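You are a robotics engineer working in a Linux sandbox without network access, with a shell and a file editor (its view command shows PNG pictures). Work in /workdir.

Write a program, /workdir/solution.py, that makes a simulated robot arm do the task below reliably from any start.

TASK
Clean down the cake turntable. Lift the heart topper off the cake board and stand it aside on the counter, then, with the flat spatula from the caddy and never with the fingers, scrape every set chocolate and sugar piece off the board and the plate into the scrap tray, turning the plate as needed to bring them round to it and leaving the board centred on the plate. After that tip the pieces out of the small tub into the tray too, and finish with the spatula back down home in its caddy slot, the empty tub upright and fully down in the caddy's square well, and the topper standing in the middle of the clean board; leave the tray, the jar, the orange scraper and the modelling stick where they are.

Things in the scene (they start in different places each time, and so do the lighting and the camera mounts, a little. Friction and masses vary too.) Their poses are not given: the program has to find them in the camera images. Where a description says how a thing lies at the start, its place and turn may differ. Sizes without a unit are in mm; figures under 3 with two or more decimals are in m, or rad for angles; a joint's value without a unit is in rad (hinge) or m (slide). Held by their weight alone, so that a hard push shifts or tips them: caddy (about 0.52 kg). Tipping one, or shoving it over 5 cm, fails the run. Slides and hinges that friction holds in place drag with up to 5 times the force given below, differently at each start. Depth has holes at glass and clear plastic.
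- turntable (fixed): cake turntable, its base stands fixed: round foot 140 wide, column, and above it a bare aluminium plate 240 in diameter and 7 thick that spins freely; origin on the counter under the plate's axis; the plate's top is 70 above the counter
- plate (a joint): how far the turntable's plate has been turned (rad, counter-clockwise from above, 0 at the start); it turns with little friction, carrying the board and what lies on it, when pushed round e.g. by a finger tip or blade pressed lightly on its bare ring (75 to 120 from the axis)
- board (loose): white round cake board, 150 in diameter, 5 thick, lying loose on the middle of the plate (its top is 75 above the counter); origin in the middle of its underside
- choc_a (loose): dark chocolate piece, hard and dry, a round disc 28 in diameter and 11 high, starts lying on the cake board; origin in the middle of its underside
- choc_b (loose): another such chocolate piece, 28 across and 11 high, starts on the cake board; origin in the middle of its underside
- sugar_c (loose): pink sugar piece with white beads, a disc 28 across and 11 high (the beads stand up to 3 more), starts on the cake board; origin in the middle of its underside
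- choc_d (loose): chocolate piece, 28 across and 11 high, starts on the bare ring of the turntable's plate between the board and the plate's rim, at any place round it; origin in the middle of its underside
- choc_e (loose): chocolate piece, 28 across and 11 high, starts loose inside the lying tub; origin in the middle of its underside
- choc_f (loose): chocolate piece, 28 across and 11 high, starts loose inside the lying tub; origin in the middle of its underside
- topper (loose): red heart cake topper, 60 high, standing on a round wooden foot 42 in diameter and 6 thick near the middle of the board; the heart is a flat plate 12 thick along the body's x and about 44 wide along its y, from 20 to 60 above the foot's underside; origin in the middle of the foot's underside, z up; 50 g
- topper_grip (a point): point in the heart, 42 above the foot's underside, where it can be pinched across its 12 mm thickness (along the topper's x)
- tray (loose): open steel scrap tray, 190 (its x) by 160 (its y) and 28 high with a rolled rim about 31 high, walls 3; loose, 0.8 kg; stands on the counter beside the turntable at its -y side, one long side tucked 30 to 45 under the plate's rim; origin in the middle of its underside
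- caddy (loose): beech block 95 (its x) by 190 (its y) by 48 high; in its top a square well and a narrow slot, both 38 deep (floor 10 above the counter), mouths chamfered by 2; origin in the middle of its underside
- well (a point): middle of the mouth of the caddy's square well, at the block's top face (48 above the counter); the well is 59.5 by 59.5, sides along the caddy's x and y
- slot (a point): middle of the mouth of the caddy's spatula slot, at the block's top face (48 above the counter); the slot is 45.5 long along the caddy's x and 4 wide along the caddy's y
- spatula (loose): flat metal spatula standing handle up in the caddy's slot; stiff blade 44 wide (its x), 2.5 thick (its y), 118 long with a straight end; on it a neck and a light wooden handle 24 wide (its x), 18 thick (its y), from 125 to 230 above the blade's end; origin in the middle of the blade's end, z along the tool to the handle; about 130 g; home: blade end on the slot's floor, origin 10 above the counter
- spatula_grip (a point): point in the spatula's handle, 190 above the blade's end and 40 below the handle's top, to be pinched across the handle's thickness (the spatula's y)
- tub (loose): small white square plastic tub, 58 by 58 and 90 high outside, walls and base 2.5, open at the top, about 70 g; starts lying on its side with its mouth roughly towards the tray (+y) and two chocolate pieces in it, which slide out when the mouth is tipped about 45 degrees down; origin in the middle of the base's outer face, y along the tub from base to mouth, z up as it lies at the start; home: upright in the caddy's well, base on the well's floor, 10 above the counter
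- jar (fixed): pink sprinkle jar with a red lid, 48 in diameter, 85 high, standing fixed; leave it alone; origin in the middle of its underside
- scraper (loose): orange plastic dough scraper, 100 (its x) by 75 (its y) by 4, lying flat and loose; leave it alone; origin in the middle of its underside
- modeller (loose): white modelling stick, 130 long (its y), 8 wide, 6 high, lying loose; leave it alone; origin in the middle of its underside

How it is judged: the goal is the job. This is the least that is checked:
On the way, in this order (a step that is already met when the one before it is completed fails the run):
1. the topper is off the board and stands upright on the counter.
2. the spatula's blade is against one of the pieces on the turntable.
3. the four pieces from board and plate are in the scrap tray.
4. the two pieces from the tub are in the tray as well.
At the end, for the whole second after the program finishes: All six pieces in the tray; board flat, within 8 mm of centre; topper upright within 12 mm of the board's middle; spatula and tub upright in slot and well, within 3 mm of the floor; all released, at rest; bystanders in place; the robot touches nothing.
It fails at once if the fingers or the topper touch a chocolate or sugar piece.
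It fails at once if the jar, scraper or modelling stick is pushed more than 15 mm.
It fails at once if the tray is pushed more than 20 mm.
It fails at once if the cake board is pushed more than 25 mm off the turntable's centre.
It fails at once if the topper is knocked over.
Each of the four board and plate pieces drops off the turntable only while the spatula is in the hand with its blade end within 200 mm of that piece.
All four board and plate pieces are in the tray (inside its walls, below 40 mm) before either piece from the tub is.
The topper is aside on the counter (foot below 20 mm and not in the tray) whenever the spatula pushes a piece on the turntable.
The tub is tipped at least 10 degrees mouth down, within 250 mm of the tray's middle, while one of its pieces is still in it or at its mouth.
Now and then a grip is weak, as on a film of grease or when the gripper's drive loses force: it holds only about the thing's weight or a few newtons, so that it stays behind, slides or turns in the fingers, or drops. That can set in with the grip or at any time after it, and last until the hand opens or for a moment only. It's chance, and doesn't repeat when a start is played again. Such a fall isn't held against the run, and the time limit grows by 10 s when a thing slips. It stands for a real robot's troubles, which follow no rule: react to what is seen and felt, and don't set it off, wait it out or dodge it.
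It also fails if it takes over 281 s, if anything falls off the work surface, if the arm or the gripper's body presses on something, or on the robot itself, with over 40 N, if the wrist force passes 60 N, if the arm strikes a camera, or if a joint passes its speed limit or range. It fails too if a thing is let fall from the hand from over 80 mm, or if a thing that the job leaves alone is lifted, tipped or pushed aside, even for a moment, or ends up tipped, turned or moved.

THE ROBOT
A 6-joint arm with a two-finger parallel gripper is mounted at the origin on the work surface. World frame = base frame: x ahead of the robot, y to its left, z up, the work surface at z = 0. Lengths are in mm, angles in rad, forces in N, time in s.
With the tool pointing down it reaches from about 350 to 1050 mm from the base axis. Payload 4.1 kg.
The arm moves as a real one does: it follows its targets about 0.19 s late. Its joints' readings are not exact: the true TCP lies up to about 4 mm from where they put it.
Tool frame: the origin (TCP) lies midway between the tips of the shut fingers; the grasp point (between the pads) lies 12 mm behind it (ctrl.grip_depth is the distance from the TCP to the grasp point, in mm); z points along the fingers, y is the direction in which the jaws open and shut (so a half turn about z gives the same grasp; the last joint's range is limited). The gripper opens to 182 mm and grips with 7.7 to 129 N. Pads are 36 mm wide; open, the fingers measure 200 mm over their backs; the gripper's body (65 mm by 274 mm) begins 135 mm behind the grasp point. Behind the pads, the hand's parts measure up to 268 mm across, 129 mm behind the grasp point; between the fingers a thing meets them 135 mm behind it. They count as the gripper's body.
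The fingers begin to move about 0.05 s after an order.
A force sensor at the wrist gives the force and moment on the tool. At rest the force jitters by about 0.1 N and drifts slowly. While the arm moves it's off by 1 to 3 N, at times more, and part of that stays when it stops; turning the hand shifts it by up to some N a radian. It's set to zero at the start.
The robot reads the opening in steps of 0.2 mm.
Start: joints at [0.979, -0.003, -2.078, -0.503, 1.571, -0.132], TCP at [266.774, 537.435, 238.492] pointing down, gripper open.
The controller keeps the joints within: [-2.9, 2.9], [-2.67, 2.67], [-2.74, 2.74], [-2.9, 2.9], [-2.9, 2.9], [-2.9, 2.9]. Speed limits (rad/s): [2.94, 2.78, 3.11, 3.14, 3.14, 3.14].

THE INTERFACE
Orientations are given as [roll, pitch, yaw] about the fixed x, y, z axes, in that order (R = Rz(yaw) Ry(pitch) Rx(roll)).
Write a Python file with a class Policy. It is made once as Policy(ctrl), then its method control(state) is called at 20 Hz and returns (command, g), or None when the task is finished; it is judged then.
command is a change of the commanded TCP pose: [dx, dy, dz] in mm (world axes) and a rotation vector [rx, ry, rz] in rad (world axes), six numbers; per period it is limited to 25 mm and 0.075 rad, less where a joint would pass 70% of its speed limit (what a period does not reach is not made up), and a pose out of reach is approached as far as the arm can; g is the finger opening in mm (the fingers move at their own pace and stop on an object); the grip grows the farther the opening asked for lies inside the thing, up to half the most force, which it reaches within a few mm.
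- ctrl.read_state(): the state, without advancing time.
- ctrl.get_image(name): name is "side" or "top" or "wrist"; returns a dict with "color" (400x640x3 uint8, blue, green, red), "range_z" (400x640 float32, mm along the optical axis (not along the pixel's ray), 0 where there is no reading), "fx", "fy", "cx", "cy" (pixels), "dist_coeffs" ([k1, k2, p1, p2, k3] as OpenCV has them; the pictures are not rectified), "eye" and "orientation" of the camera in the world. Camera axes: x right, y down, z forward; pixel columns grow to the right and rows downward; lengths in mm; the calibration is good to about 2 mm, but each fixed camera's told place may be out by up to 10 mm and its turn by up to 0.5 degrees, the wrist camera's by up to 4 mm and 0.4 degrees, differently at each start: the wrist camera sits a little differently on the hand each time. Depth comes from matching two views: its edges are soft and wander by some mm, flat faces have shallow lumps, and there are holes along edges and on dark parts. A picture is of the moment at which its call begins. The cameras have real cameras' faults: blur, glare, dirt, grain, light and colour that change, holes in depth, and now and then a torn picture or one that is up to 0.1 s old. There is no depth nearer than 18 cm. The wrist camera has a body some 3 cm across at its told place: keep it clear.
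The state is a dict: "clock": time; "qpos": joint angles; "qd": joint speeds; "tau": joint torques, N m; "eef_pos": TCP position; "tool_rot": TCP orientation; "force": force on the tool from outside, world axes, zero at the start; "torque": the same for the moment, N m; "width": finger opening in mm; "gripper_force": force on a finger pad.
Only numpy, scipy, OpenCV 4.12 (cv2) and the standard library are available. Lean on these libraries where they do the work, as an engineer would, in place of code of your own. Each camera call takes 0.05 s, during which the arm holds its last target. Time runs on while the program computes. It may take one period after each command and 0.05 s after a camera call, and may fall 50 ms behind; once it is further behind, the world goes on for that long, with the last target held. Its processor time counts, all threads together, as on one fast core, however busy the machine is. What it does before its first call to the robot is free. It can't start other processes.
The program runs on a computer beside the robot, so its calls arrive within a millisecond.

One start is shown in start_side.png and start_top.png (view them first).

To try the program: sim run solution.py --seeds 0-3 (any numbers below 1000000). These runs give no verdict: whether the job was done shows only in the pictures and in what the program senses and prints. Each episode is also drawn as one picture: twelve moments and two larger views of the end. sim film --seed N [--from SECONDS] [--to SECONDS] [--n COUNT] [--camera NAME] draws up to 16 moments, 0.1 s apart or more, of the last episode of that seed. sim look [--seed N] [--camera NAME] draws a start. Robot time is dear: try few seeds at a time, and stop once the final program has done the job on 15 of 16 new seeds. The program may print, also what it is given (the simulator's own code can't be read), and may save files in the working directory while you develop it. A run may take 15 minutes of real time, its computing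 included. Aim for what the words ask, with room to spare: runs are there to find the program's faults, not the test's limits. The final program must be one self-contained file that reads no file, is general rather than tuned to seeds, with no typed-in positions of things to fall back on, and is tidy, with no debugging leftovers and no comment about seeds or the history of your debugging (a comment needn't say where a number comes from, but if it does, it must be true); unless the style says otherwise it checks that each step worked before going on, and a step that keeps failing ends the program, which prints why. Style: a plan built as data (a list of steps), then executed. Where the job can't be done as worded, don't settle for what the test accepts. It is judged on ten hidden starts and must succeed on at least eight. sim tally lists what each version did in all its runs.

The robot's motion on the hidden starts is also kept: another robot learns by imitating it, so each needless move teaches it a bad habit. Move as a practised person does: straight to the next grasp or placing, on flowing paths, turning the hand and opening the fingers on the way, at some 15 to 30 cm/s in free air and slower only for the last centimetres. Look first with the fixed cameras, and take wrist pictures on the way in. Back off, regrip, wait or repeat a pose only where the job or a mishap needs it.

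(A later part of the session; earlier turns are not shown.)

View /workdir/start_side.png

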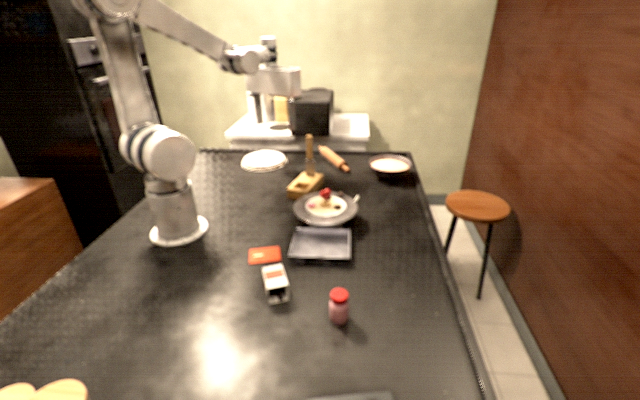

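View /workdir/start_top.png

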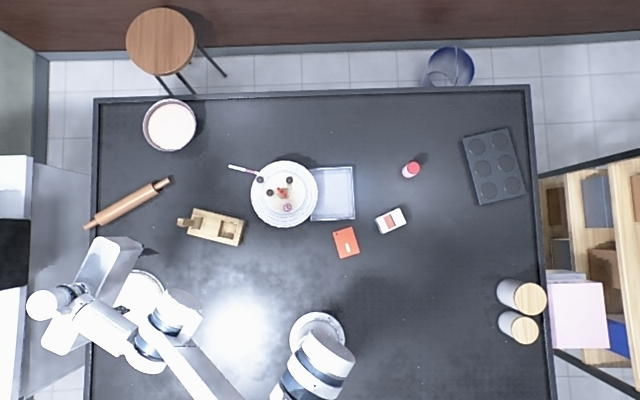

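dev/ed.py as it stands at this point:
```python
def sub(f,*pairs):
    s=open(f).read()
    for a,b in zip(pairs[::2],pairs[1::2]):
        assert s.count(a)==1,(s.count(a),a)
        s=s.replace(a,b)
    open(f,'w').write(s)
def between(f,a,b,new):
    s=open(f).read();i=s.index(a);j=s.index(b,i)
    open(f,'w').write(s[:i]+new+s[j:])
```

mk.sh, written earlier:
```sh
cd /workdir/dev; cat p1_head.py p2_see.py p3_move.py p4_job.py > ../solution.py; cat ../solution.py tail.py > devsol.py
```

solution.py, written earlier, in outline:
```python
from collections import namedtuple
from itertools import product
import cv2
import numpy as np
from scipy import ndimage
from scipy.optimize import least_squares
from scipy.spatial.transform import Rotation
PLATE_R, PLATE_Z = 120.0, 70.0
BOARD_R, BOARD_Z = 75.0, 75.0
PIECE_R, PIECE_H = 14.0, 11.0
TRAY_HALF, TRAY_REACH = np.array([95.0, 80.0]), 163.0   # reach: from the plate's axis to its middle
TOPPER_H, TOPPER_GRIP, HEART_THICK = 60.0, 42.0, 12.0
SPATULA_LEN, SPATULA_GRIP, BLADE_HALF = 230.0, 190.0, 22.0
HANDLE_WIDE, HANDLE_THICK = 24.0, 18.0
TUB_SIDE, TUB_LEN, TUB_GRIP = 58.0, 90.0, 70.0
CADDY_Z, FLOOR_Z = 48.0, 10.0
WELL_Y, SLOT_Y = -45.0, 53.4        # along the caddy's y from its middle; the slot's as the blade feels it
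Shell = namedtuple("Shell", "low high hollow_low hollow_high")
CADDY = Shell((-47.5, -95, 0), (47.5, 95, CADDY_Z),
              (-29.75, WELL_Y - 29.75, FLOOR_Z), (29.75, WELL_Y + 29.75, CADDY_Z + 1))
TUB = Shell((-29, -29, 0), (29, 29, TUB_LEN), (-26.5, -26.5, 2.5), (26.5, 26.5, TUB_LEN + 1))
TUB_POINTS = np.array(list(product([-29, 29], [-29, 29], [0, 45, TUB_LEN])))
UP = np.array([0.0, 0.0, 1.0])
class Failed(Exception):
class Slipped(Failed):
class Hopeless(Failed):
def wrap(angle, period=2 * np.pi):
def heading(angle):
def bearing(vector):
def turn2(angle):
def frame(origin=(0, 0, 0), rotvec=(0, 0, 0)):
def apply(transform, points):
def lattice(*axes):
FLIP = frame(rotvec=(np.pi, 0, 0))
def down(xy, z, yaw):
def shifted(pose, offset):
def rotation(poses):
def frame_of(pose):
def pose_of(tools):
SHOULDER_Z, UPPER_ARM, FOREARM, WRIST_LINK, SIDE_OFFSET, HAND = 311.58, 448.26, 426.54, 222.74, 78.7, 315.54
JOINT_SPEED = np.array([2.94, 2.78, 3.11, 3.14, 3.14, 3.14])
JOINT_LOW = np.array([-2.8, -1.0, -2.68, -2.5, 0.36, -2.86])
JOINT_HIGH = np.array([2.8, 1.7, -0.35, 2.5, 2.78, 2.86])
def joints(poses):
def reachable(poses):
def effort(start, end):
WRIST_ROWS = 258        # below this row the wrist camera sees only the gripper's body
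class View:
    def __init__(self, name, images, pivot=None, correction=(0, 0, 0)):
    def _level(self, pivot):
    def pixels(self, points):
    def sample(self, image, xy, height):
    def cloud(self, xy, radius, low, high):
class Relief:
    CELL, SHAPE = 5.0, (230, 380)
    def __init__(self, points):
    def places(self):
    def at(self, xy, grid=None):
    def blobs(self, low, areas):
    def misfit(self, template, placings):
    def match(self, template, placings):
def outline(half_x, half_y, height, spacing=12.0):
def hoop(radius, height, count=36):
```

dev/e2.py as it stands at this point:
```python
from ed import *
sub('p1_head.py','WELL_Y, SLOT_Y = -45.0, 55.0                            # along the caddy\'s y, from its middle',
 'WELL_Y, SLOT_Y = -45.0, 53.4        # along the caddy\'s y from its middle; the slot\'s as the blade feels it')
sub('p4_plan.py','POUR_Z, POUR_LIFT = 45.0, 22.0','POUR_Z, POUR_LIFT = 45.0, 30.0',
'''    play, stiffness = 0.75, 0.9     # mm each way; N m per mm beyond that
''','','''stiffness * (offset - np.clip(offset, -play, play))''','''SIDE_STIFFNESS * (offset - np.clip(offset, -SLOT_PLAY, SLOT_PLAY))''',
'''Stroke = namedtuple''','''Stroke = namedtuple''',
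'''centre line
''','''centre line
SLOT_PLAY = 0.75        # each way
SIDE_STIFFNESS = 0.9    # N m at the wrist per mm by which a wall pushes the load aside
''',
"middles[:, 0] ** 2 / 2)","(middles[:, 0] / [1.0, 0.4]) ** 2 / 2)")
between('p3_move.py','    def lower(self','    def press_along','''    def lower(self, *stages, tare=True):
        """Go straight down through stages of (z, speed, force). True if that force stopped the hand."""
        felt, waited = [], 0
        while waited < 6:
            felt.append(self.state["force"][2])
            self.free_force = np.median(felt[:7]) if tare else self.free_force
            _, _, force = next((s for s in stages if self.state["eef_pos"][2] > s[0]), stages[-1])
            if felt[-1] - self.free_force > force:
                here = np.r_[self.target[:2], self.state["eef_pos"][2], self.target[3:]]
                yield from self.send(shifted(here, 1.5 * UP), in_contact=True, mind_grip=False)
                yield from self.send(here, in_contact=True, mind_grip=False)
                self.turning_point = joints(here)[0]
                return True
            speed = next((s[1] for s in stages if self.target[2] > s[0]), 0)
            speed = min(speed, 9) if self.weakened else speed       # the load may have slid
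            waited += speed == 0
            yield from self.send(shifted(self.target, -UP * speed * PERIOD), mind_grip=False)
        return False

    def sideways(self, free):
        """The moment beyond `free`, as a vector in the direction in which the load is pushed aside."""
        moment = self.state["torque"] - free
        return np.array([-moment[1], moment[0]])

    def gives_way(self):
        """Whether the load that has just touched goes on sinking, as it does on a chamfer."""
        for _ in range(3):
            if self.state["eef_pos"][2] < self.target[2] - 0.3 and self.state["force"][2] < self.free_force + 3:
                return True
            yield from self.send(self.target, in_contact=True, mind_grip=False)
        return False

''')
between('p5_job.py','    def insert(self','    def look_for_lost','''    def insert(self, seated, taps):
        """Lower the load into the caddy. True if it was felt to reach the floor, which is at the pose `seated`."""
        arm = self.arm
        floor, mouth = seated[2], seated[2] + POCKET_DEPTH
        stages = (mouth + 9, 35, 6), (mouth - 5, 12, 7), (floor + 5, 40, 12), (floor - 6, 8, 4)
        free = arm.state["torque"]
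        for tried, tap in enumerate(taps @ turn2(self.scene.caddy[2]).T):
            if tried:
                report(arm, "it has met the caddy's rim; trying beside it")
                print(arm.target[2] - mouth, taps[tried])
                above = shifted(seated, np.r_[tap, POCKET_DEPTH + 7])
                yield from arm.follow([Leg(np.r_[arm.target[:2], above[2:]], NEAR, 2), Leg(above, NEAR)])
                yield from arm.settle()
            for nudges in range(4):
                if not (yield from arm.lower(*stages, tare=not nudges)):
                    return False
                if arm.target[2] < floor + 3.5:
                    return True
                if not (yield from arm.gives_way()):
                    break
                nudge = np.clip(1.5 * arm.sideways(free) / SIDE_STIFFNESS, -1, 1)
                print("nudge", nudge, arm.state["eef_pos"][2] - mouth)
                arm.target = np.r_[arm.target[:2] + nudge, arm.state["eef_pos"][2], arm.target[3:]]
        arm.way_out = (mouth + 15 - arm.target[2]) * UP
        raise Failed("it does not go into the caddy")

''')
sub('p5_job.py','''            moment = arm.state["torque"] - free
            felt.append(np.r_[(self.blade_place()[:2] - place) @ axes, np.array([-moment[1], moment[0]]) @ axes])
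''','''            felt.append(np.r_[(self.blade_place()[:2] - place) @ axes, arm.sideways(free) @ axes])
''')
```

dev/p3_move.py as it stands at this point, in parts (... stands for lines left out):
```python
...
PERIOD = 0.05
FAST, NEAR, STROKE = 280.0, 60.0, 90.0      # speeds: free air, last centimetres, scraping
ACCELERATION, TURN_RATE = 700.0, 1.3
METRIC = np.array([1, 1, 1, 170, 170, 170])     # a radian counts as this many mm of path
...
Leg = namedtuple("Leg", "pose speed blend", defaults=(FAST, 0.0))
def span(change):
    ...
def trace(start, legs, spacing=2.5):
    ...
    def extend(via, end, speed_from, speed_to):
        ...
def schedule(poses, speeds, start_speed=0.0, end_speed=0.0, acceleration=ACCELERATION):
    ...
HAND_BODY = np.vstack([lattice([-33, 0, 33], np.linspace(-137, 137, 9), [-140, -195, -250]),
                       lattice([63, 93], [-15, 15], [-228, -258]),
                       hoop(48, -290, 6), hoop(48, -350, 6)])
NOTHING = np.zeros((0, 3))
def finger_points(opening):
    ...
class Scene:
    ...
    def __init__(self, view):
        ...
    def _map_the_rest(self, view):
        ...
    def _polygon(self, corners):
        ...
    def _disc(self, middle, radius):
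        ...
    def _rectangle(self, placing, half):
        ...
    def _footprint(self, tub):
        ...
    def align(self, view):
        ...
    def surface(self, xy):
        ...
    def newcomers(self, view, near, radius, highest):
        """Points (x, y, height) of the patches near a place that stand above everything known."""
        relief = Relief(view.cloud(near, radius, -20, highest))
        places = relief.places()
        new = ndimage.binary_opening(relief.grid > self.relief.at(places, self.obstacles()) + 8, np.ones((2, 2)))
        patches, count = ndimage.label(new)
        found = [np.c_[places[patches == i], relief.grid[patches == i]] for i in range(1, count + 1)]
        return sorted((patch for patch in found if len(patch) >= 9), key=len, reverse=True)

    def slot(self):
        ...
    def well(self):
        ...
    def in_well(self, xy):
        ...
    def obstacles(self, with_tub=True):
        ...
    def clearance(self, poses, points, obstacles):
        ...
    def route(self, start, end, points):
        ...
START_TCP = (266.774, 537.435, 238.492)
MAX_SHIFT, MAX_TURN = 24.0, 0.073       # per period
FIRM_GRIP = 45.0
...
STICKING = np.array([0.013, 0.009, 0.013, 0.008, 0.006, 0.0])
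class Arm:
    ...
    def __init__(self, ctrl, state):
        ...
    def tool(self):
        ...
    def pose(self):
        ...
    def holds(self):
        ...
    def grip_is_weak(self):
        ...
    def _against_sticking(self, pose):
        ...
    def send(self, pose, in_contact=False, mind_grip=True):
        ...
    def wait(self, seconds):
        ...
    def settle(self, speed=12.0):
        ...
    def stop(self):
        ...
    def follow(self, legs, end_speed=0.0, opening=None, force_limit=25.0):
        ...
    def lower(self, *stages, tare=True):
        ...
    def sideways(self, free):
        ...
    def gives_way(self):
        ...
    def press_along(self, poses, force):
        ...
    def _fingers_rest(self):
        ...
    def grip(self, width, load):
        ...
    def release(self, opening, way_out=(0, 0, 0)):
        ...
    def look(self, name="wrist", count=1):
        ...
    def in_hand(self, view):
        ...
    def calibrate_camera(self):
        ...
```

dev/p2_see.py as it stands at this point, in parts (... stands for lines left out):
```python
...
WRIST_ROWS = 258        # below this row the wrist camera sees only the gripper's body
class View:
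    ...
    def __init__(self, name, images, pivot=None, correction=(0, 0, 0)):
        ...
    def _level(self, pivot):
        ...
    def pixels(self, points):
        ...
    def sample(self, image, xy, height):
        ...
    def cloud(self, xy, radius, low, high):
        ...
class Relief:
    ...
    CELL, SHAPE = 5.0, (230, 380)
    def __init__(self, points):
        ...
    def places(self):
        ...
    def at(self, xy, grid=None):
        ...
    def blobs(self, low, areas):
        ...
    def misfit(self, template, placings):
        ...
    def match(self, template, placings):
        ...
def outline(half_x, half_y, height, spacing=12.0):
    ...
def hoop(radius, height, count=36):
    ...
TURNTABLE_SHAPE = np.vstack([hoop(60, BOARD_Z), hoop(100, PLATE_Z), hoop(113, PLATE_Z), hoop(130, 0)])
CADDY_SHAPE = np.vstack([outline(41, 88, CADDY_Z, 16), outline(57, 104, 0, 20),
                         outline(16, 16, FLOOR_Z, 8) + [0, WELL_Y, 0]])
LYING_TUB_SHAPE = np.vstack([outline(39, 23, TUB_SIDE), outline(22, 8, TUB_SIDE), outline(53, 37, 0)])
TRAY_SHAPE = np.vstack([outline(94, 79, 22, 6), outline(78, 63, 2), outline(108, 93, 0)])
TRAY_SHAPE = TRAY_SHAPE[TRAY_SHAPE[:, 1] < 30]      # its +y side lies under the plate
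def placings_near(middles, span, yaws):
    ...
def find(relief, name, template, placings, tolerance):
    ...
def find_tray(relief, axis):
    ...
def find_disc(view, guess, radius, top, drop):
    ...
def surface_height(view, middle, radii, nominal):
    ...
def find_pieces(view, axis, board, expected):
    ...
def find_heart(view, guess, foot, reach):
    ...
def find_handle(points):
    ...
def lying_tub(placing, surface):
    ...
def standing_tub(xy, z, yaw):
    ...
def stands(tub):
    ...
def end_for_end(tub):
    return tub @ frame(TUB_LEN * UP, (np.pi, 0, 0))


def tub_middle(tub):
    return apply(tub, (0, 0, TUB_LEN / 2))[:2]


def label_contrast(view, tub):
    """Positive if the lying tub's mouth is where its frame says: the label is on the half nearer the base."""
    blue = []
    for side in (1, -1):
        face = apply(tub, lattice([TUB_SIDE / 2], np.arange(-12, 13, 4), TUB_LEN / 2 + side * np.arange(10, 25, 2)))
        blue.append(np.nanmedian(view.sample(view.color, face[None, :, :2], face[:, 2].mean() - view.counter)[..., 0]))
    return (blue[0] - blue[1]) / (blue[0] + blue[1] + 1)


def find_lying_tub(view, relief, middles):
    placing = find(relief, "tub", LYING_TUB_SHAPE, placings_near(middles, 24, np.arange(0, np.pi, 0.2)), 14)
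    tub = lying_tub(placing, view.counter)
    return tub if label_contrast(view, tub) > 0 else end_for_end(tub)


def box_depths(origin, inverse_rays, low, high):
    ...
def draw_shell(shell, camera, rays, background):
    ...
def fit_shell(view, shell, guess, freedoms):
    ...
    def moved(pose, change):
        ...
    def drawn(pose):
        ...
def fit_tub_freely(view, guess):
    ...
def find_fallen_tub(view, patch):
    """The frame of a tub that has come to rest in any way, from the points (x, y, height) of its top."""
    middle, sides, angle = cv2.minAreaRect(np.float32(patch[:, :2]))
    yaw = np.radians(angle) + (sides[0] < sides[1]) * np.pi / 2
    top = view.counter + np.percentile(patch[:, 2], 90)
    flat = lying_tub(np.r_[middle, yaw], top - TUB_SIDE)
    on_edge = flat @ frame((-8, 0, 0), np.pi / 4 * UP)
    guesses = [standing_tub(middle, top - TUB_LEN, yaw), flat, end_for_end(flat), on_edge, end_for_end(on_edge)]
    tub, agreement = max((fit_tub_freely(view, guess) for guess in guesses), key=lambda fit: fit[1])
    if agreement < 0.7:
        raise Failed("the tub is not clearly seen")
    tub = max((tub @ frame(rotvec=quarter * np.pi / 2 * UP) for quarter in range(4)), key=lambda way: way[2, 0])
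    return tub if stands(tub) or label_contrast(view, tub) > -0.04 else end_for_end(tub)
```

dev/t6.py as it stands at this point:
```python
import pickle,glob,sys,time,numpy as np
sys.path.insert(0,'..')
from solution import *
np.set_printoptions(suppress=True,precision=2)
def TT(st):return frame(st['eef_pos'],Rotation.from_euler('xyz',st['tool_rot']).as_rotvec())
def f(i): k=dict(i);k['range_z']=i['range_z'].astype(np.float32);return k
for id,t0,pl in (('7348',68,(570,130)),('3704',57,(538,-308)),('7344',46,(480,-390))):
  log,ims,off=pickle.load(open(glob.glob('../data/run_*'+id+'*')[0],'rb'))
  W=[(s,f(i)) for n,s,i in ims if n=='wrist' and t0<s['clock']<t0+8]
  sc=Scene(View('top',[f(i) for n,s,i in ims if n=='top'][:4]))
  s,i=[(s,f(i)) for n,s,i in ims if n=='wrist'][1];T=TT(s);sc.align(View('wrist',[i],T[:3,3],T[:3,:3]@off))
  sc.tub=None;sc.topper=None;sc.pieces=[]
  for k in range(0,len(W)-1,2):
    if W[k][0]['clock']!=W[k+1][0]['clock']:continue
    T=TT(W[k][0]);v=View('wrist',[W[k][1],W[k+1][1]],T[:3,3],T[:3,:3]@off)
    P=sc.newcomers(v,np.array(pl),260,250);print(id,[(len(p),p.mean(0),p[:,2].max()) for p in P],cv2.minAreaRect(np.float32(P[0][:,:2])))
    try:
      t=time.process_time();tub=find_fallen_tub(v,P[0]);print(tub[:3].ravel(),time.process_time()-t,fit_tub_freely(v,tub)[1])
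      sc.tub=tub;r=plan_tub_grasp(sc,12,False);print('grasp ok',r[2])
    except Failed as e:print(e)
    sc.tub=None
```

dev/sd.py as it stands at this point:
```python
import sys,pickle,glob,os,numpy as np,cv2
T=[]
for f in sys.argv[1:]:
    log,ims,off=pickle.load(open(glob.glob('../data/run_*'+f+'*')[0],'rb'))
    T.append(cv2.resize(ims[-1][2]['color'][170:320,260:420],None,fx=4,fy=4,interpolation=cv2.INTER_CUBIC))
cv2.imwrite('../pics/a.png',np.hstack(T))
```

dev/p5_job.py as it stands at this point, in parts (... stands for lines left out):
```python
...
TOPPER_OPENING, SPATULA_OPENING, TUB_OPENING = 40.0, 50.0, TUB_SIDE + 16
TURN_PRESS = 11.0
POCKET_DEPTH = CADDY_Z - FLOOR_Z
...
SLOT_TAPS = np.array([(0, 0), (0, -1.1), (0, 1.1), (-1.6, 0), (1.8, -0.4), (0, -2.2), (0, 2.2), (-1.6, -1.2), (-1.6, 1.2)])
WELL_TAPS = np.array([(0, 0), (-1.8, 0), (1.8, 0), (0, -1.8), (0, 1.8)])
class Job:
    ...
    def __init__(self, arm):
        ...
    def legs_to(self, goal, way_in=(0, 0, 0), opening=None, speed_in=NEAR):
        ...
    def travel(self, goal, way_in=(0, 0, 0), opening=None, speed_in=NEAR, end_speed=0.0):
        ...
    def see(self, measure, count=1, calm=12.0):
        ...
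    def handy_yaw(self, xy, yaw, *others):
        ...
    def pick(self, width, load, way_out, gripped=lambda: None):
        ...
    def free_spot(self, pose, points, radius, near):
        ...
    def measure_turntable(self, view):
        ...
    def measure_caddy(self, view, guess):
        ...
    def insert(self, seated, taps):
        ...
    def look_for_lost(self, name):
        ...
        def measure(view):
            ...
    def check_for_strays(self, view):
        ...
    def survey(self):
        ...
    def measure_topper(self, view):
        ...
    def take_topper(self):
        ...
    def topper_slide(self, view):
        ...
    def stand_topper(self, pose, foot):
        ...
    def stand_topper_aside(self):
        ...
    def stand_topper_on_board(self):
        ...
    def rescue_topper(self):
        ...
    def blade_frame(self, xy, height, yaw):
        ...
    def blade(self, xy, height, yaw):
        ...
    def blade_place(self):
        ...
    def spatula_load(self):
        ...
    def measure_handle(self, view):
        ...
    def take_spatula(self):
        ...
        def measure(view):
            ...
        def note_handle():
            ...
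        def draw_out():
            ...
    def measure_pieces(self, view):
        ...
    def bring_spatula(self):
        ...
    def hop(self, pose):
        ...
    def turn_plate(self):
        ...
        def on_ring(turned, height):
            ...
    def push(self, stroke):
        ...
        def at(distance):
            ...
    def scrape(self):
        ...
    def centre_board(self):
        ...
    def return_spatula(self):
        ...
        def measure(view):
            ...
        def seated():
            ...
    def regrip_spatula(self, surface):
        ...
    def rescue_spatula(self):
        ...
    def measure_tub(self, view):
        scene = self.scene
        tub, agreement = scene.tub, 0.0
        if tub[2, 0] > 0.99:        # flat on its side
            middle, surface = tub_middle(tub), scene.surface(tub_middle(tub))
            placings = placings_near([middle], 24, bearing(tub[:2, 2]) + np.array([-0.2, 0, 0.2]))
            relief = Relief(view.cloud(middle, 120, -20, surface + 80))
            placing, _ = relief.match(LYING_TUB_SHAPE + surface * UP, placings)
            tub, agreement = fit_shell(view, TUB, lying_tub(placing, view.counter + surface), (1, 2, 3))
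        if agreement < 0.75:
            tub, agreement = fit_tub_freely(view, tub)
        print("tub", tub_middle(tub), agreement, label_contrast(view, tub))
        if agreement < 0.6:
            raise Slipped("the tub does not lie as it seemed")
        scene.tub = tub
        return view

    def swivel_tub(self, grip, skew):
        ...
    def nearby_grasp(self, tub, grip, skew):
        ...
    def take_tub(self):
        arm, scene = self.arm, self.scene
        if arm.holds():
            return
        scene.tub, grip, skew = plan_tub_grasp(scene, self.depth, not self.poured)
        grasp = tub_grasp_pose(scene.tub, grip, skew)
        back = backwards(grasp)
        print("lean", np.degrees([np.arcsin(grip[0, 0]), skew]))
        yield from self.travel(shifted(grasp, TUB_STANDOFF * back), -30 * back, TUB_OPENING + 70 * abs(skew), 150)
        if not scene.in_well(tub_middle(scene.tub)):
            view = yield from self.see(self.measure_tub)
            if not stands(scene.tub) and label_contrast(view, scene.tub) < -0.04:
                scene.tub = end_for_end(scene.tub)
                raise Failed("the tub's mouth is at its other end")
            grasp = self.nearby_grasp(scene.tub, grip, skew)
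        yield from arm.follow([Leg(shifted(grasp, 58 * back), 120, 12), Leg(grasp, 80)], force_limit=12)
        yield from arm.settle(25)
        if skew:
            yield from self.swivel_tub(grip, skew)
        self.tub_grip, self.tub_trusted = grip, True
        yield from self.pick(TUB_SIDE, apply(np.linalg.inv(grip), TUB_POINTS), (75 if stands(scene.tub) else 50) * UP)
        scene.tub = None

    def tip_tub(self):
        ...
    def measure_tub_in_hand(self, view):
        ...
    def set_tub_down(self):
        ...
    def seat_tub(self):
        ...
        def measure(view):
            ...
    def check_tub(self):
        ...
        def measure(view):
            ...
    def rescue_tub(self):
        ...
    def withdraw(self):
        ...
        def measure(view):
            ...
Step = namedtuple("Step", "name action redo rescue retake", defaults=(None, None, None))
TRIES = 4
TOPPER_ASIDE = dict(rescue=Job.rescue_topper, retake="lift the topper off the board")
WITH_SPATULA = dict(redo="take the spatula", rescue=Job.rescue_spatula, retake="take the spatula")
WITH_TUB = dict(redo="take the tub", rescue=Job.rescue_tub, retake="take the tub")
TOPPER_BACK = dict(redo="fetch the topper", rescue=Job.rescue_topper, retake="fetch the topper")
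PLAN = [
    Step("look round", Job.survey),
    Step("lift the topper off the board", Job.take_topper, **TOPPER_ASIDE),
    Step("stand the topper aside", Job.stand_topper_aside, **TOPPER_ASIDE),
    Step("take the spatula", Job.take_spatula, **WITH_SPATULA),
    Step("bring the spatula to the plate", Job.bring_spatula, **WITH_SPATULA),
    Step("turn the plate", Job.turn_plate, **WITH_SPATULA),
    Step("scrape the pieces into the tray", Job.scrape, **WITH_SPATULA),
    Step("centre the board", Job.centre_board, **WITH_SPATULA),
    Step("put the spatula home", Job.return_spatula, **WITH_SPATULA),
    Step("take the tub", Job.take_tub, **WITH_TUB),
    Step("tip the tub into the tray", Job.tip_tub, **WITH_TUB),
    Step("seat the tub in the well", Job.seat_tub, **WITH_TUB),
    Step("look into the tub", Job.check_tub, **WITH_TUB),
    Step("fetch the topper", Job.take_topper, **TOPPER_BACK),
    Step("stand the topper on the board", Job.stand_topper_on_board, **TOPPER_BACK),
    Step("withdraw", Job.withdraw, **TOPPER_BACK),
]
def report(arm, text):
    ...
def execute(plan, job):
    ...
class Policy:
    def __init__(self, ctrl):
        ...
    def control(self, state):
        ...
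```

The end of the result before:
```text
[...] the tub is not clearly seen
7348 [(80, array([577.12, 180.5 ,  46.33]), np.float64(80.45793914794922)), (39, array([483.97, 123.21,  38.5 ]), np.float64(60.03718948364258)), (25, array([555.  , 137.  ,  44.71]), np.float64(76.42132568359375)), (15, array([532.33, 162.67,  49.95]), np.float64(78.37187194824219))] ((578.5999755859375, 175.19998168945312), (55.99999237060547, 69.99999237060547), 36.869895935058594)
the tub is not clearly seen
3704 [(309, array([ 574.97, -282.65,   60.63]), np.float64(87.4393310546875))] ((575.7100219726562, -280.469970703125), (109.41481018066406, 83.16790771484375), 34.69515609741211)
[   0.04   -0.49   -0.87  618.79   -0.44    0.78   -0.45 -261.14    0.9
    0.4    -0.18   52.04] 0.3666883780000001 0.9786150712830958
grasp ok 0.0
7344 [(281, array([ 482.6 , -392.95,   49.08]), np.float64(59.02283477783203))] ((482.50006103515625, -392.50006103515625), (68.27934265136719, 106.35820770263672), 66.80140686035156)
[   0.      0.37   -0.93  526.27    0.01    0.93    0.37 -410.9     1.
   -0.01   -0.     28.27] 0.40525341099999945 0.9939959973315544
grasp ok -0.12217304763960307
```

```bash
cd /workdir/dev; cat > e3.py <<'EOF'
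from ed import *
sub('p3_move.py','''        patches, count = ndimage.label(new)
        found = [np.c_[places[patches == i], relief.grid[patches == i]] for i in range(1, count + 1)]
''','''        patches, count = ndimage.label(ndimage.binary_dilation(new, iterations=2))
        found = [np.dstack([places, relief.grid])[new & (patches == i)] for i in range(1, count + 1)]
''')
sub('p2_see.py','''    guesses = [standing_tub(middle, top - TUB_LEN, yaw), flat, end_for_end(flat), on_edge, end_for_end(on_edge)]
''','''    guesses = [standing_tub(middle, max(top - TUB_LEN, view.counter), yaw + turn) for turn in (0, np.pi / 4)]
    guesses += [flat, end_for_end(flat), on_edge, end_for_end(on_edge)]
''')
EOF
python e3.py; sh mk.sh; sed -i 's/sc.tub=None;sc.topper=None;/sc.tub=None;sc.topper=np.array([484,124,0.]);sc.topper_foot=0;/' t6.py; python t6.py
cat > t7.py <<'EOF'
import pickle,glob,sys,time,numpy as np
sys.path.insert(0,'..')
from solution import *
np.set_printoptions(suppress=True,precision=2)
def TT(st):return frame(st['eef_pos'],Rotation.from_euler('xyz',st['tool_rot']).as_rotvec())
def f(i): k=dict(i);k['range_z']=i['range_z'].astype(np.float32);return k
T=[]
for fn in sorted(glob.glob('../data/run_*'))[-14:]:
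  log,ims,off=pickle.load(open(fn,'rb'))
  if ims[0][0]!='top':continue
  v=View('top',[f(i) for n,s,i in ims if n=='top'][:4]);sc=Scene(v)
  P=apply(sc.tub,lattice([29],np.arange(-35,36,.5),np.arange(-6,97,.5))).reshape(142,-1,3)
  im=cv2.remap(v.color,v.pixels(P).astype(np.float32),None,cv2.INTER_LINEAR).astype(np.uint8)
  c=label_contrast(v,sc.tub);print(fn,c);cv2.putText(im,'%.2f'%c,(3,14),0,.5,(0,255,0),1);T.append(im)
while len(T)%5:T.append(T[0]*0)
cv2.imwrite('../pics/a.png',np.vstack([np.hstack(T[i:i+5]) for i in range(0,len(T),5)]))
EOF
python t7.py
```

View /workdir/pics/a.png

```text
7348 [(135, array([566.  , 166.  ,  43.28]), np.float64(79.88578796386719))] ((563.7500610351562, 168.74998474121094), (74.2462158203125, 77.78174591064453), 45.0)
[ -0.67   0.75   0.01 565.43  -0.75  -0.67   0.   156.07   0.01  -0.01
   1.    -0.17] 0.7388263949999998 0.9348268839103869
grasp ok 0.0
7348 [(144, array([570.94, 169.97,  44.41]), np.float64(80.74276733398438)), (29, array([416.03, -31.9 ,  78.4 ]), np.float64(115.4292984008789)), (11, array([384.55, 187.27,  76.02]), np.float64(114.05391693115234))] ((567.5000610351562, 167.49998474121094), (77.78174591064453, 77.78174591064453), 45.0)
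[  0.73   0.68  -0.   565.92  -0.68   0.73   0.   155.6    0.    -0.
   1.     0.25] 0.5987270200000001 0.9658536585365853
grasp ok 0.0
7348 [(124, array([568.39, 169.48,  45.89]), np.float64(80.45793914794922)), (20, array([359.5 , 187.5 ,  74.08]), np.float64(116.61433410644531)), (16, array([392.5 , -27.5 ,  73.37]), np.float64(109.92721557617188))] ((568.199951171875, 167.4000244140625), (89.99999237060547, 69.99999237060547), 36.869895935058594)
[  0.73   0.68  -0.01 565.94  -0.68   0.73   0.01 155.25   0.01  -0.
   1.     0.31] 0.6499889419999998 0.945389435989257
grasp ok 0.0
3704 [(309, array([ 574.97, -282.65,   60.63]), np.float64(87.4393310546875))] ((575.7100219726562, -280.469970703125), (109.41481018066406, 83.16790771484375), 34.69515609741211)
[   0.04   -0.49   -0.87  618.79   -0.44    0.78   -0.45 -261.14    0.9
    0.4    -0.18   52.04] 0.7008705930000003 0.9786150712830958
grasp ok 0.0
7344 [(281, array([ 482.6 , -392.95,   49.08]), np.float64(59.02283477783203))] ((482.50006103515625, -392.50006103515625), (68.27934265136719, 106.35820770263672), 66.80140686035156)
[   0.      0.37   -0.93  526.27    0.01    0.93    0.37 -410.9     1.
   -0.01   -0.     28.27] 0.5805456830000004 0.9939959973315544
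grasp ok -0.12217304763960307
../data/run_221797_8319.pkl 0.30486202
../data/run_222794_20013.pkl 0.18711203
../data/run_222794_20017.pkl 0.33958986
../data/run_222795_20014.pkl 0.11590909
../data/run_222795_20016.pkl 0.35470086
../data/run_223262_27725.pkl 0.17909572
../data/run_223262_27726.pkl 0.34317863
../data/run_223262_27727.pkl 0.3435647
../data/run_223262_27733.pkl 0.04305705
../data/run_223515_3703.pkl 0.34171596
../data/run_223515_3704.pkl 0.014455998
../data/run_223834_7344.pkl 0.014455998
../data/run_223834_7348.pkl 0.34171596
../data/run_223835_7351.pkl 0.25474253
```

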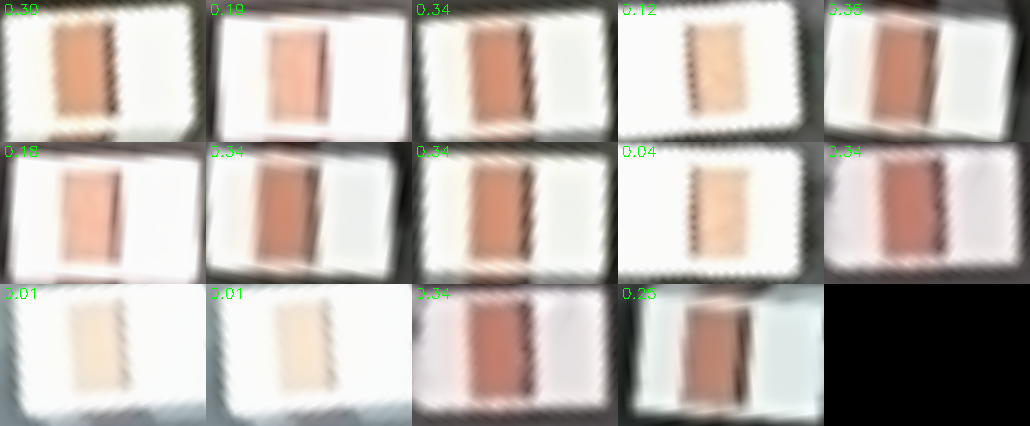

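```bash
cd /workdir/dev; cat > t8.py <<'EOF'
import pickle,glob,sys,time,numpy as np
sys.path.insert(0,'..')
from solution import *
np.set_printoptions(suppress=True,precision=2)
def f(i): k=dict(i);k['range_z']=i['range_z'].astype(np.float32);return k
for fn in sorted(glob.glob('../data/run_*')):
  log,ims,off=pickle.load(open(fn,'rb'))
  if ims[0][0]!='top':continue
  v=View('top',[f(i) for n,s,i in ims if n=='top'][:4]);sc=Scene(v)
  t2,a=fit_shell(v,TUB,sc.tub,(1,2,3))
  m=tub_middle(sc.tub)
  print(fn[-12:],m,'mouth %.0f'%np.degrees(bearing(sc.tub[:2,2])),'to tray %.0f'%np.degrees(bearing(sc.tray[:2]-m)),'c %.2f'%label_contrast(v,sc.tub),'fit',tub_middle(t2)-m,'%.2f c %.2f'%(a,label_contrast(v,t2)))
EOF
python t8.py
```

```text
072_4347.pkl [ 563.2  -425.31] mouth 58 to tray 81 c 0.21 fit [1.13 4.03] 0.92 c 0.29
Traceback (most recent call last):
  File "/workdir/dev/t8.py", line 9, in <module>
    v=View('top',[f(i) for n,s,i in ims if n=='top'][:4]);sc=Scene(v)
                                                             ~~~~~^^^
  File "/workdir/dev/../solution.py", line 605, in __init__
    self.axis = find(relief, "turntable", TURNTABLE_SHAPE,
                ~~~~^^^^^^^^^^^^^^^^^^^^^^^^^^^^^^^^^^^^^^
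  File "/workdir/dev/../solution.py", line 305, in find
    raise Failed(f"the {name} is not to be seen")
solution.Failed: the turntable is not to be seen
```

```bash
cd /workdir/dev; sed -i "s/  if ims\[0\]\[0\]!='top':continue/  if [i[0] for i in ims[:4]]!=['top']*4:print(fn,[i[0] for i in ims[:4]],ims[0][1]['clock']);continue/" t8.py; python t8.py
```

```text
072_4347.pkl [ 563.2  -425.31] mouth 58 to tray 81 c 0.21 fit [1.13 4.03] 0.92 c 0.29
Traceback (most recent call last):
  File "/workdir/dev/t8.py", line 8, in <module>
    if [i[0] for i in ims[:4]]!=['top']*4:print(fn,[i[0] for i in ims[:4]],ims[0][1]['clock']);continue
                                                                           ~~~~~~~~~^^^^^^^^^
TypeError: 'NoneType' object is not subscriptable
```

```bash
cd /workdir/dev; sed -i "s/,ims\[0\]\[1\]\['clock'\])/)/" t8.py; python t8.py
```

```text
072_4347.pkl [ 563.2  -425.31] mouth 58 to tray 81 c 0.21 fit [1.13 4.03] 0.92 c 0.29
../data/run_221357_5688.pkl ['top', 'side']
474_6459.pkl [ 563.2  -425.31] mouth 58 to tray 81 c 0.21 fit [1.13 4.03] 0.92 c 0.29
797_8315.pkl [ 442.43 -313.14] mouth 90 to tray 40 c 0.29 fit [0.21 3.57] 0.86 c 0.36
797_8317.pkl [ 411.2  -449.31] mouth 176 to tray 69 c 0.36 fit [-0.64 -3.22] 0.81 c 0.36
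797_8318.pkl [ 496.64 -243.44] mouth 2 to tray 9 c 0.21 fit [-2.22  2.25] 0.88 c 0.21
797_8319.pkl [ 352.93 -411.39] mouth -149 to tray 57 c 0.30 fit [1.32 1.6 ] 0.88 c 0.30
94_20013.pkl [ 405.02 -275.11] mouth -175 to tray 24 c 0.19 fit [-0.68  3.  ] 0.89 c 0.19
94_20017.pkl [ 444.82 -389.78] mouth -164 to tray 58 c 0.34 fit [-0.28  0.33] 0.95 c 0.34
95_20014.pkl [ 549.45 -378.22] mouth -54 to tray 66 c 0.12 fit [-1.9   3.39] 0.89 c -0.08
95_20016.pkl [ 541.96 -392.56] mouth 13 to tray 118 c 0.35 fit [-3.16 -1.39] 0.90 c 0.35
62_27725.pkl [ 403.78 -274.12] mouth -174 to tray 23 c 0.18 fit [-0.15  1.96] 0.91 c 0.18
62_27726.pkl [ 542.19 -393.94] mouth 11 to tray 118 c 0.34 fit [-3.4  -0.01] 0.90 c 0.34
62_27727.pkl [ 443.88 -388.56] mouth -159 to tray 58 c 0.34 fit [ 0.06 -0.8 ] 0.98 c 0.34
62_27733.pkl [ 549.63 -376.89] mouth -49 to tray 65 c 0.04 fit [-1.34  2.21] 0.89 c -0.08
515_3703.pkl [ 421.48 -314.7 ] mouth -61 to tray 34 c 0.34 fit [-0.19  2.06] 0.89 c 0.32
515_3704.pkl [ 494.53 -396.49] mouth 151 to tray 58 c 0.01 fit [-5.99  0.89] 0.87 c 0.08
834_7344.pkl [ 494.53 -396.49] mouth 151 to tray 58 c 0.01 fit [-5.99  0.89] 0.87 c 0.08
834_7348.pkl [ 421.48 -314.7 ] mouth -61 to tray 34 c 0.34 fit [-0.19  2.06] 0.89 c 0.32
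835_7351.pkl [ 587.99 -366.7 ] mouth 83 to tray 84 c 0.25 fit [-0.05  2.96] 0.90 c 0.33
```

```bash
cd /workdir/dev; cat > t9.py <<'EOF'
import pickle,glob,sys,time,numpy as np
sys.path.insert(0,'..')
from solution import *
np.set_printoptions(suppress=True,precision=2)
def TT(st):return frame(st['eef_pos'],Rotation.from_euler('xyz',st['tool_rot']).as_rotvec())
def f(i): k=dict(i);k['range_z']=i['range_z'].astype(np.float32);return k
def feat(view,tub):
    along=np.arange(-32,33.)
    face=apply(tub,lattice([29],np.arange(-14,15,2),45+along)).reshape(-1,len(along),3)
    prof=cv2.remap(view.color,view.pixels(face).astype(np.float32),None,cv2.INTER_LINEAR).mean(0)
    d=np.percentile(prof,85,axis=0)-prof
    b=d[:,0]>0.5*np.percentile(d[:,0],80)
    lab=along[b].mean();st=along[np.argmax(d[:,2]+d[:,1])];st2=along[np.argmax(d[:,2])]
    return 'label %.1f len %d stripe-label %.1f %.1f depth %.0f %.0f'%(lab,b.sum(),st-lab,st2-lab,d[:,0].max(),d[:,2].max())
for fn in sorted(glob.glob('../data/run_*')):
  log,ims,off=pickle.load(open(fn,'rb'))
  if [i[0] for i in ims[:4]]!=['top']*4:continue
  v=View('top',[f(i) for n,s,i in ims if n=='top'][:4]);sc=Scene(v)
  t2,a=fit_shell(v,TUB,sc.tub,(1,2,3))
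  print(fn[-12:],'top',feat(v,t2))
  for n,s,i in ims:
    if n=='wrist' and 70<s['width']<100 and np.linalg.norm(s['eef_pos'][:2]-tub_middle(t2))<130:
      T=TT(s);w=View('wrist',[f(i)],T[:3,3],T[:3,:3]@off);g=t2.copy();g[2,3]=w.counter+29
      t3,a=fit_shell(w,TUB,fit_shell(w,TUB,g,(1,2,3))[0],(1,2,3));print('      wrist %.2f'%a,feat(w,t3))
EOF
python t9.py
```

```text
072_4347.pkl top label -7.5 len 32 stripe-label 12.5 12.5 depth 159 125
474_6459.pkl top label -7.5 len 32 stripe-label 12.5 12.5 depth 159 125
      wrist 0.97 label -6.5 len 34 stripe-label 12.5 12.5 depth 108 122
797_8315.pkl top label -5.0 len 33 stripe-label 11.0 11.0 depth 176 139
      wrist 0.96 label -7.0 len 33 stripe-label 14.0 14.0 depth 40 73
797_8317.pkl top label -6.5 len 34 stripe-label 12.5 12.5 depth 173 143
      wrist 0.97 label -6.5 len 34 stripe-label 14.5 13.5 depth 158 160
797_8318.pkl top label -5.0 len 31 stripe-label 12.0 12.0 depth 134 108
      wrist 0.97 label -6.5 len 34 stripe-label 14.5 14.5 depth 112 126
797_8319.pkl top label -6.5 len 32 stripe-label 12.5 12.5 depth 157 111
      wrist 0.96 label -6.5 len 34 stripe-label 13.5 13.5 depth 156 153
94_20013.pkl top label -5.0 len 31 stripe-label 11.0 12.0 depth 133 82
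      wrist 0.97 label -7.5 len 34 stripe-label 15.5 15.5 depth 104 102
      wrist 0.97 label -7.5 len 34 stripe-label 14.5 14.5 depth 106 95
      wrist 0.96 label -7.0 len 35 stripe-label 15.0 15.0 depth 95 73
      wrist 0.97 label -7.0 len 35 stripe-label 15.0 15.0 depth 92 85
      wrist 0.96 label -6.5 len 34 stripe-label 14.5 14.5 depth 92 92
94_20017.pkl top label -6.5 len 32 stripe-label 12.5 12.5 depth 162 127
95_20014.pkl top label 1.0 len 31 stripe-label -11.0 -11.0 depth 121 76
95_20016.pkl top label -7.5 len 32 stripe-label 12.5 12.5 depth 148 116
      wrist 0.96 label -6.0 len 33 stripe-label 14.0 14.0 depth 139 138
62_27725.pkl top label -5.0 len 31 stripe-label 11.0 11.0 depth 129 77
      wrist 0.95 label -7.0 len 35 stripe-label 15.0 15.0 depth 103 107
      wrist 0.97 label -6.5 len 34 stripe-label 15.5 15.5 depth 92 110
62_27726.pkl top label -6.5 len 32 stripe-label 11.5 11.5 depth 147 114
      wrist 0.96 label -6.0 len 33 stripe-label 14.0 14.0 depth 138 138
62_27727.pkl top label -6.5 len 32 stripe-label 12.5 12.5 depth 161 126
      wrist 0.96 label -6.5 len 34 stripe-label 14.5 13.5 depth 150 139
62_27733.pkl top label 0.5 len 30 stripe-label -10.5 -11.5 depth 120 76
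      wrist 0.95 label 8.5 len 39 stripe-label -16.5 -16.5 depth 57 81
515_3703.pkl top label -4.0 len 33 stripe-label 12.0 12.0 depth 131 108
515_3704.pkl top label -7.0 len 29 stripe-label 11.0 11.0 depth 56 32
      wrist 0.96 label -6.5 len 34 stripe-label 13.5 13.5 depth 145 139
834_7344.pkl top label -7.0 len 29 stripe-label 11.0 11.0 depth 56 32
      wrist 0.96 label -6.5 len 34 stripe-label 13.5 12.5 depth 150 140
      wrist 0.96 label -6.5 len 34 stripe-label 13.5 13.5 depth 145 136
834_7348.pkl top label -4.0 len 33 stripe-label 12.0 12.0 depth 131 108
      wrist 0.96 label -6.0 len 33 stripe-label 14.0 13.0 depth 151 134
      wrist 0.97 label -7.0 len 33 stripe-label 15.0 15.0 depth 154 148
835_7351.pkl top label -4.5 len 34 stripe-label 12.5 12.5 depth 165 134
      wrist 0.97 label -7.0 len 33 stripe-label 13.0 13.0 depth 20 26
```

```bash
cd /workdir/dev; cat > e4.py <<'EOF'
from ed import *
between('p2_see.py','def label_contrast','def find_lying_tub','''def stripe_offset(view, tub):
    """How far the label's dark stripe lies from its middle. It is at the mouth's end: positive if `tub` is right."""
    along = np.arange(-32.0, 33.0)
    face = apply(tub, lattice([TUB_SIDE / 2], np.arange(-14, 15, 2), TUB_LEN / 2 + along)).reshape(-1, len(along), 3)
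    profile = cv2.remap(view.color, view.pixels(face).astype(np.float32), None, cv2.INTER_LINEAR).mean(0)
    no_blue, _, no_red = (np.percentile(profile, 85, axis=0) - profile).T
    if no_red.max() < 8 or no_blue.max() < 8:
        return 0.0
    return along[np.argmax(no_red)] - along[no_blue >= 0.5 * np.percentile(no_blue, 80)].mean()


''')
sub('p2_see.py','label_contrast(view, tub) > 0 else','stripe_offset(view, tub) > 0 else','label_contrast(view, tub) > -0.04','stripe_offset(view, tub) > -6')
sub('p5_job.py','label_contrast(view, scene.tub) < -0.04','stripe_offset(view, scene.tub) < -6','label_contrast(view, tub))','stripe_offset(view, tub))')
EOF
python e4.py; sh mk.sh; sed -i 's/label_contrast/stripe_offset/g' t8.py; python t8.py; cd ..; sim run dev/devsol.py --seeds 12-15 2>&1 | grep -v handle
```

```text
072_4347.pkl [ 563.2  -425.31] mouth 58 to tray 81 c 12.50 fit [1.13 4.03] 0.92 c 12.50
../data/run_221357_5688.pkl ['top', 'side']
474_6459.pkl [ 563.2  -425.31] mouth 58 to tray 81 c 12.50 fit [1.13 4.03] 0.92 c 12.50
797_8315.pkl [ 442.43 -313.14] mouth 90 to tray 40 c 11.00 fit [0.21 3.57] 0.86 c 11.00
797_8317.pkl [ 411.2  -449.31] mouth 176 to tray 69 c 12.00 fit [-0.64 -3.22] 0.81 c 12.50
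797_8318.pkl [ 496.64 -243.44] mouth 2 to tray 9 c 13.00 fit [-2.22  2.25] 0.88 c 12.00
797_8319.pkl [ 352.93 -411.39] mouth -149 to tray 57 c 12.50 fit [1.32 1.6 ] 0.88 c 12.50
94_20013.pkl [ 405.02 -275.11] mouth -175 to tray 24 c 12.00 fit [-0.68  3.  ] 0.89 c 12.00
94_20017.pkl [ 444.82 -389.78] mouth -164 to tray 58 c 12.50 fit [-0.28  0.33] 0.95 c 12.50
95_20014.pkl [ 549.45 -378.22] mouth 126 to tray 66 c 11.50 fit [-3.73  5.67] 0.90 c 11.00
95_20016.pkl [ 541.96 -392.56] mouth 13 to tray 118 c 12.50 fit [-3.16 -1.39] 0.90 c 12.50
62_27725.pkl [ 403.78 -274.12] mouth -174 to tray 23 c 11.00 fit [-0.15  1.96] 0.91 c 11.00
62_27726.pkl [ 542.19 -393.94] mouth 11 to tray 118 c 12.00 fit [-3.4  -0.01] 0.90 c 11.50
62_27727.pkl [ 443.88 -388.56] mouth -159 to tray 58 c 12.50 fit [ 0.06 -0.8 ] 0.98 c 12.50
62_27733.pkl [ 549.63 -376.89] mouth 131 to tray 65 c 11.50 fit [-4.41  6.53] 0.89 c 11.50
515_3703.pkl [ 421.48 -314.7 ] mouth -61 to tray 34 c 13.00 fit [-0.19  2.06] 0.89 c 12.00
515_3704.pkl [ 494.53 -396.49] mouth 151 to tray 58 c 11.00 fit [-5.99  0.89] 0.87 c 11.00
834_7344.pkl [ 494.53 -396.49] mouth 151 to tray 58 c 11.00 fit [-5.99  0.89] 0.87 c 11.00
834_7348.pkl [ 421.48 -314.7 ] mouth -61 to tray 34 c 13.00 fit [-0.19  2.06] 0.89 c 12.00
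835_7351.pkl [ 587.99 -366.7 ] mouth 83 to tray 84 c 12.50 fit [-0.05  2.96] 0.90 c 12.50
seed 12: ran (74.24 s, 0.14 s of it while the program computed)
  peaks (forces smoothed over 0.04 s; joint_speed as a share of its limit): {'wrist_N': 23.32, 'joint_speed': 0.54}
  printed:
       0.0 s  look round
       0.3 s  lift the topper off the board
    board at start [-1.44  3.48]
       5.2 s  stand the topper aside
       9.0 s  take the spatula
    slot middle [ 0.68 -0.02]
      13.8 s  bring the spatula to the plate
      15.4 s  turn the plate
    touch 1.040346614027385 118.35910650249049
      22.2 s  scrape the pieces into the tray
    pieces [[-21.0, -92.0], [-45.0, -16.0], [28.0, -39.0], [0.0, 50.0]] 0.0 [-0.14  0.25]
    pieces [[-44.0, -16.0], [0.0, 49.0], [30.0, -41.0]] 31.5 [ 0.53 -0.74]
    pieces [[-43.0, -17.0], [2.0, 48.0]] -42.0 [ 0.34 -1.06]
    pieces [[0.0, 48.0]] -10.5 [-0.08 -0.77]
      35.2 s  centre the board
      35.2 s  put the spatula home
    caddy moved [ 0.   -0.29  0.33]
      41.4 s  take the tub
    lean [ 25. -18.]
    tub [ 424.21 -415.91] 0.9675896790434235 13.5
    tub [ 443.06 -404.12] 0.9650450450450451 13.5
      50.8 s  tip the tub into the tray
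    pour [662.19 -89.87 107.2    1.22   1.36  -0.5 ] [[-0.72  0.71 -1.63  0.48  2.75 -2.84]] 0 73.47770450860413
      55.9 s  seat the tub in the well
    in hand 0.9088744245118273 0.0 [-0.   -0.    1.    0.12 -0.23  0.65]
    caddy [ 1.76 -1.29  0.  ]
      62.4 s  look into the tub
    in tub 210 [-0.56  0.11  0.8   1.33  2.32]
      64.6 s  fetch the topper
      67.9 s  stand the topper on the board
    slide 0.42095211313066017
      71.7 s  withdraw
      72.7 s  board 2.4 mm off the plate's centre, topper 0.5 mm off the board's
      72.7 s  done
    LOG 224430_14091
seed 13: ran (77.58 s, 0.28 s of it while the program computed)
  peaks (forces smoothed over 0.04 s; joint_speed as a share of its limit): {'wrist_N': 24.68, 'joint_speed': 0.53}
  printed:
       0.0 s  look round
       0.5 s  lift the topper off the board
    board at start [-2.83  2.46]
       5.6 s  stand the topper aside
       9.6 s  take the spatula
    slot middle [0.21 0.14]
      14.4 s  bring the spatula to the plate
      16.1 s  turn the plate
    touch 0.9080253046489304 145.92135473920192
      23.7 s  scrape the pieces into the tray
    pieces [[23.0, -96.0], [-38.0, 28.0], [49.0, -1.0], [-22.0, -37.0]] -10.5 [ 0.99 -0.63]
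    pieces [[51.0, 0.0], [-36.0, 30.0], [-21.0, -37.0]] -42.0 [ 2.29 -1.22]
    pieces [[49.0, 0.0], [-38.0, 29.0]] 31.5 [ 0.96 -1.25]
    pieces [[-36.0, 29.0]] 0.0 [ 1.45 -1.27]
      36.8 s  centre the board
      36.8 s  put the spatula home
    caddy moved [-0.56  0.41  0.29]
      43.3 s  take the tub
    lean [25. -7.]
    tub [ 530.54 -438.23] 0.9686600575631595 14.5
    tub [ 537.68 -434.55] 0.9726980728051392 14.0
      51.9 s  tip the tub into the tray
    pour [ 655.33 -216.6   103.57   -1.92   -1.36    0.5 ] [[-0.    0.87 -1.33  0.6   0.37  2.82]] 0 71.64551473377789
      58.3 s  seat the tub in the well
    in hand 0.9112968021854411 0.0 [0.   0.   1.   0.01 0.05 2.45]
    caddy [ 0.64 -0.52  0.01]
      64.9 s  look into the tub
    in tub 311 [-0.63  0.1   0.64  1.18  2.07]
      67.1 s  fetch the topper
      69.7 s  the grip has gone weak; gripping again
      70.8 s  stand the topper on the board
    slide 0
      75.1 s  withdraw
      76.1 s  board 3.0 mm off the plate's centre, topper 1.4 mm off the board's
      76.1 s  done
    LOG 224430_14093
seed 14: ran (76.93 s, 0.08 s of it while the program computed)
  peaks (forces smoothed over 0.04 s; joint_speed as a share of its limit): {'wrist_N': 21.88, 'joint_speed': 0.54}
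  printed:
       0.0 s  look round
       0.3 s  lift the topper off the board
    board at start [1.89 0.04]
       5.9 s  stand the topper aside
       9.2 s  take the spatula
    slot middle [0.36 0.18]
      14.2 s  bring the spatula to the plate
      16.5 s  turn the plate
    touch 0.28548608600385705 95.2240771020297
      22.0 s  scrape the pieces into the tray
    pieces [[12.0, -50.0], [-43.0, -12.0], [-22.0, 43.0], [19.0, -93.0]] -10.5 [1.72 1.93]
    pieces [[-23.0, 44.0], [9.0, -49.0], [-45.0, -11.0]] -31.5 [0.8  2.51]
    pieces [[-45.0, -12.0], [-23.0, 45.0]] -42.0 [1.05 1.59]
    pieces [[-24.0, 43.0]] 21.0 [0.24 2.  ]
      35.9 s  centre the board
      35.9 s  put the spatula home
    caddy moved [-0.52  0.   -0.06]
      42.8 s  take the tub
    lean [25. 12.]
    tub [ 424.89 -246.87] 0.9685435671594841 13.5
      47.8 s  could not take the tub: the tub lies at another angle than it seemed
      47.8 s  take the tub
    lean [25. 18.]
    tub [ 424.84 -246.94] 0.9747584917419757 13.5
    tub [ 412.25 -263.04] 0.9666487358795051 12.5
      53.1 s  tip the tub into the tray
    pour [ 696.27 -226.47  101.83   -2.     -1.26    0.74] [[-0.04  1.12 -0.82  0.97  0.5   2.83]] 0 69.47116916046805
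      58.0 s  seat the tub in the well
    in hand 0.9178805826796862 0.0 [ 0.01  0.    1.   -0.56 -0.26  0.5 ]
    caddy [-0.2  -0.56  0.01]
      65.0 s  look into the tub
    in tub 339 [-0.52  0.18  0.78  1.28  2.01]
      67.2 s  fetch the topper
      70.9 s  stand the topper on the board
    slide 0.32997628246575417
      74.4 s  withdraw
      75.5 s  board 1.3 mm off the plate's centre, topper 0.8 mm off the board's
      75.5 s  done
    LOG 224429_14098
seed 15: ran (75.67 s, 0.12 s of it while the program computed)
  peaks (forces smoothed over 0.04 s; joint_speed as a share of its limit): {'wrist_N': 27.41, 'joint_speed': 0.53}
  printed:
       0.0 s  look round
       0.4 s  lift the topper off the board
    board at start [-0.24  1.05]
       5.0 s  the grip has gone weak; gripping again
       6.1 s  stand the topper aside
       9.8 s  take the spatula
    slot middle [0.32 0.33]
      14.7 s  bring the spatula to the plate
      17.0 s  turn the plate
    touch 1.095151529301603 100.02885422729408
      23.3 s  scrape the pieces into the tray
    pieces [[-40.0, -90.0], [-42.0, 20.0], [22.0, 48.0], [-5.0, -44.0]] 0.0 [ 0.82 -0.11]
    pieces [[22.0, 50.0], [-41.0, 20.0], [-4.0, -42.0]] 31.5 [ 0.84 -0.41]
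    pieces [[-41.0, 21.0], [23.0, 48.0]] -42.0 [ 1.24 -0.36]
    pieces [[23.0, 48.0]] -10.5 [ 0.99 -0.35]
      36.7 s  centre the board
      36.7 s  put the spatula home
    caddy moved [ 0.1  -0.45 -0.08]
      43.6 s  take the tub
    lean [25.  0.]
    tub [ 429.38 -365.22] 0.966906025600999 12.5
      50.5 s  tip the tub into the tray
    pour [ 508.49 -214.34   80.74    0.95    1.27   -0.72] [[-1.07  0.67 -1.78  0.48  2.57 -2.86]] 0 48.05308246241803
      56.9 s  seat the tub in the well
    in hand 0.9195493494128848 0.0 [ 0.01 -0.    1.   -0.8  -0.37  0.74]
    caddy [ 0.12 -0.3   0.  ]
      63.9 s  look into the tub
    in tub 340 [-0.49  0.23  0.8   1.34  2.21]
      66.0 s  fetch the topper
      69.4 s  stand the topper on the board
    slide 0
      73.2 s  withdraw
      74.2 s  board 1.2 mm off the plate's centre, topper 0.4 mm off the board's
      74.2 s  done
    LOG 224430_14096
seed 12 drawn, picture: /workdir/pics/film_34_12.png
seed 13 drawn, picture: /workdir/pics/film_34_13.png
seed 14 drawn, picture: /workdir/pics/film_34_14.png
seed 15 drawn, picture: /workdir/pics/film_34_15.png
4 run
```

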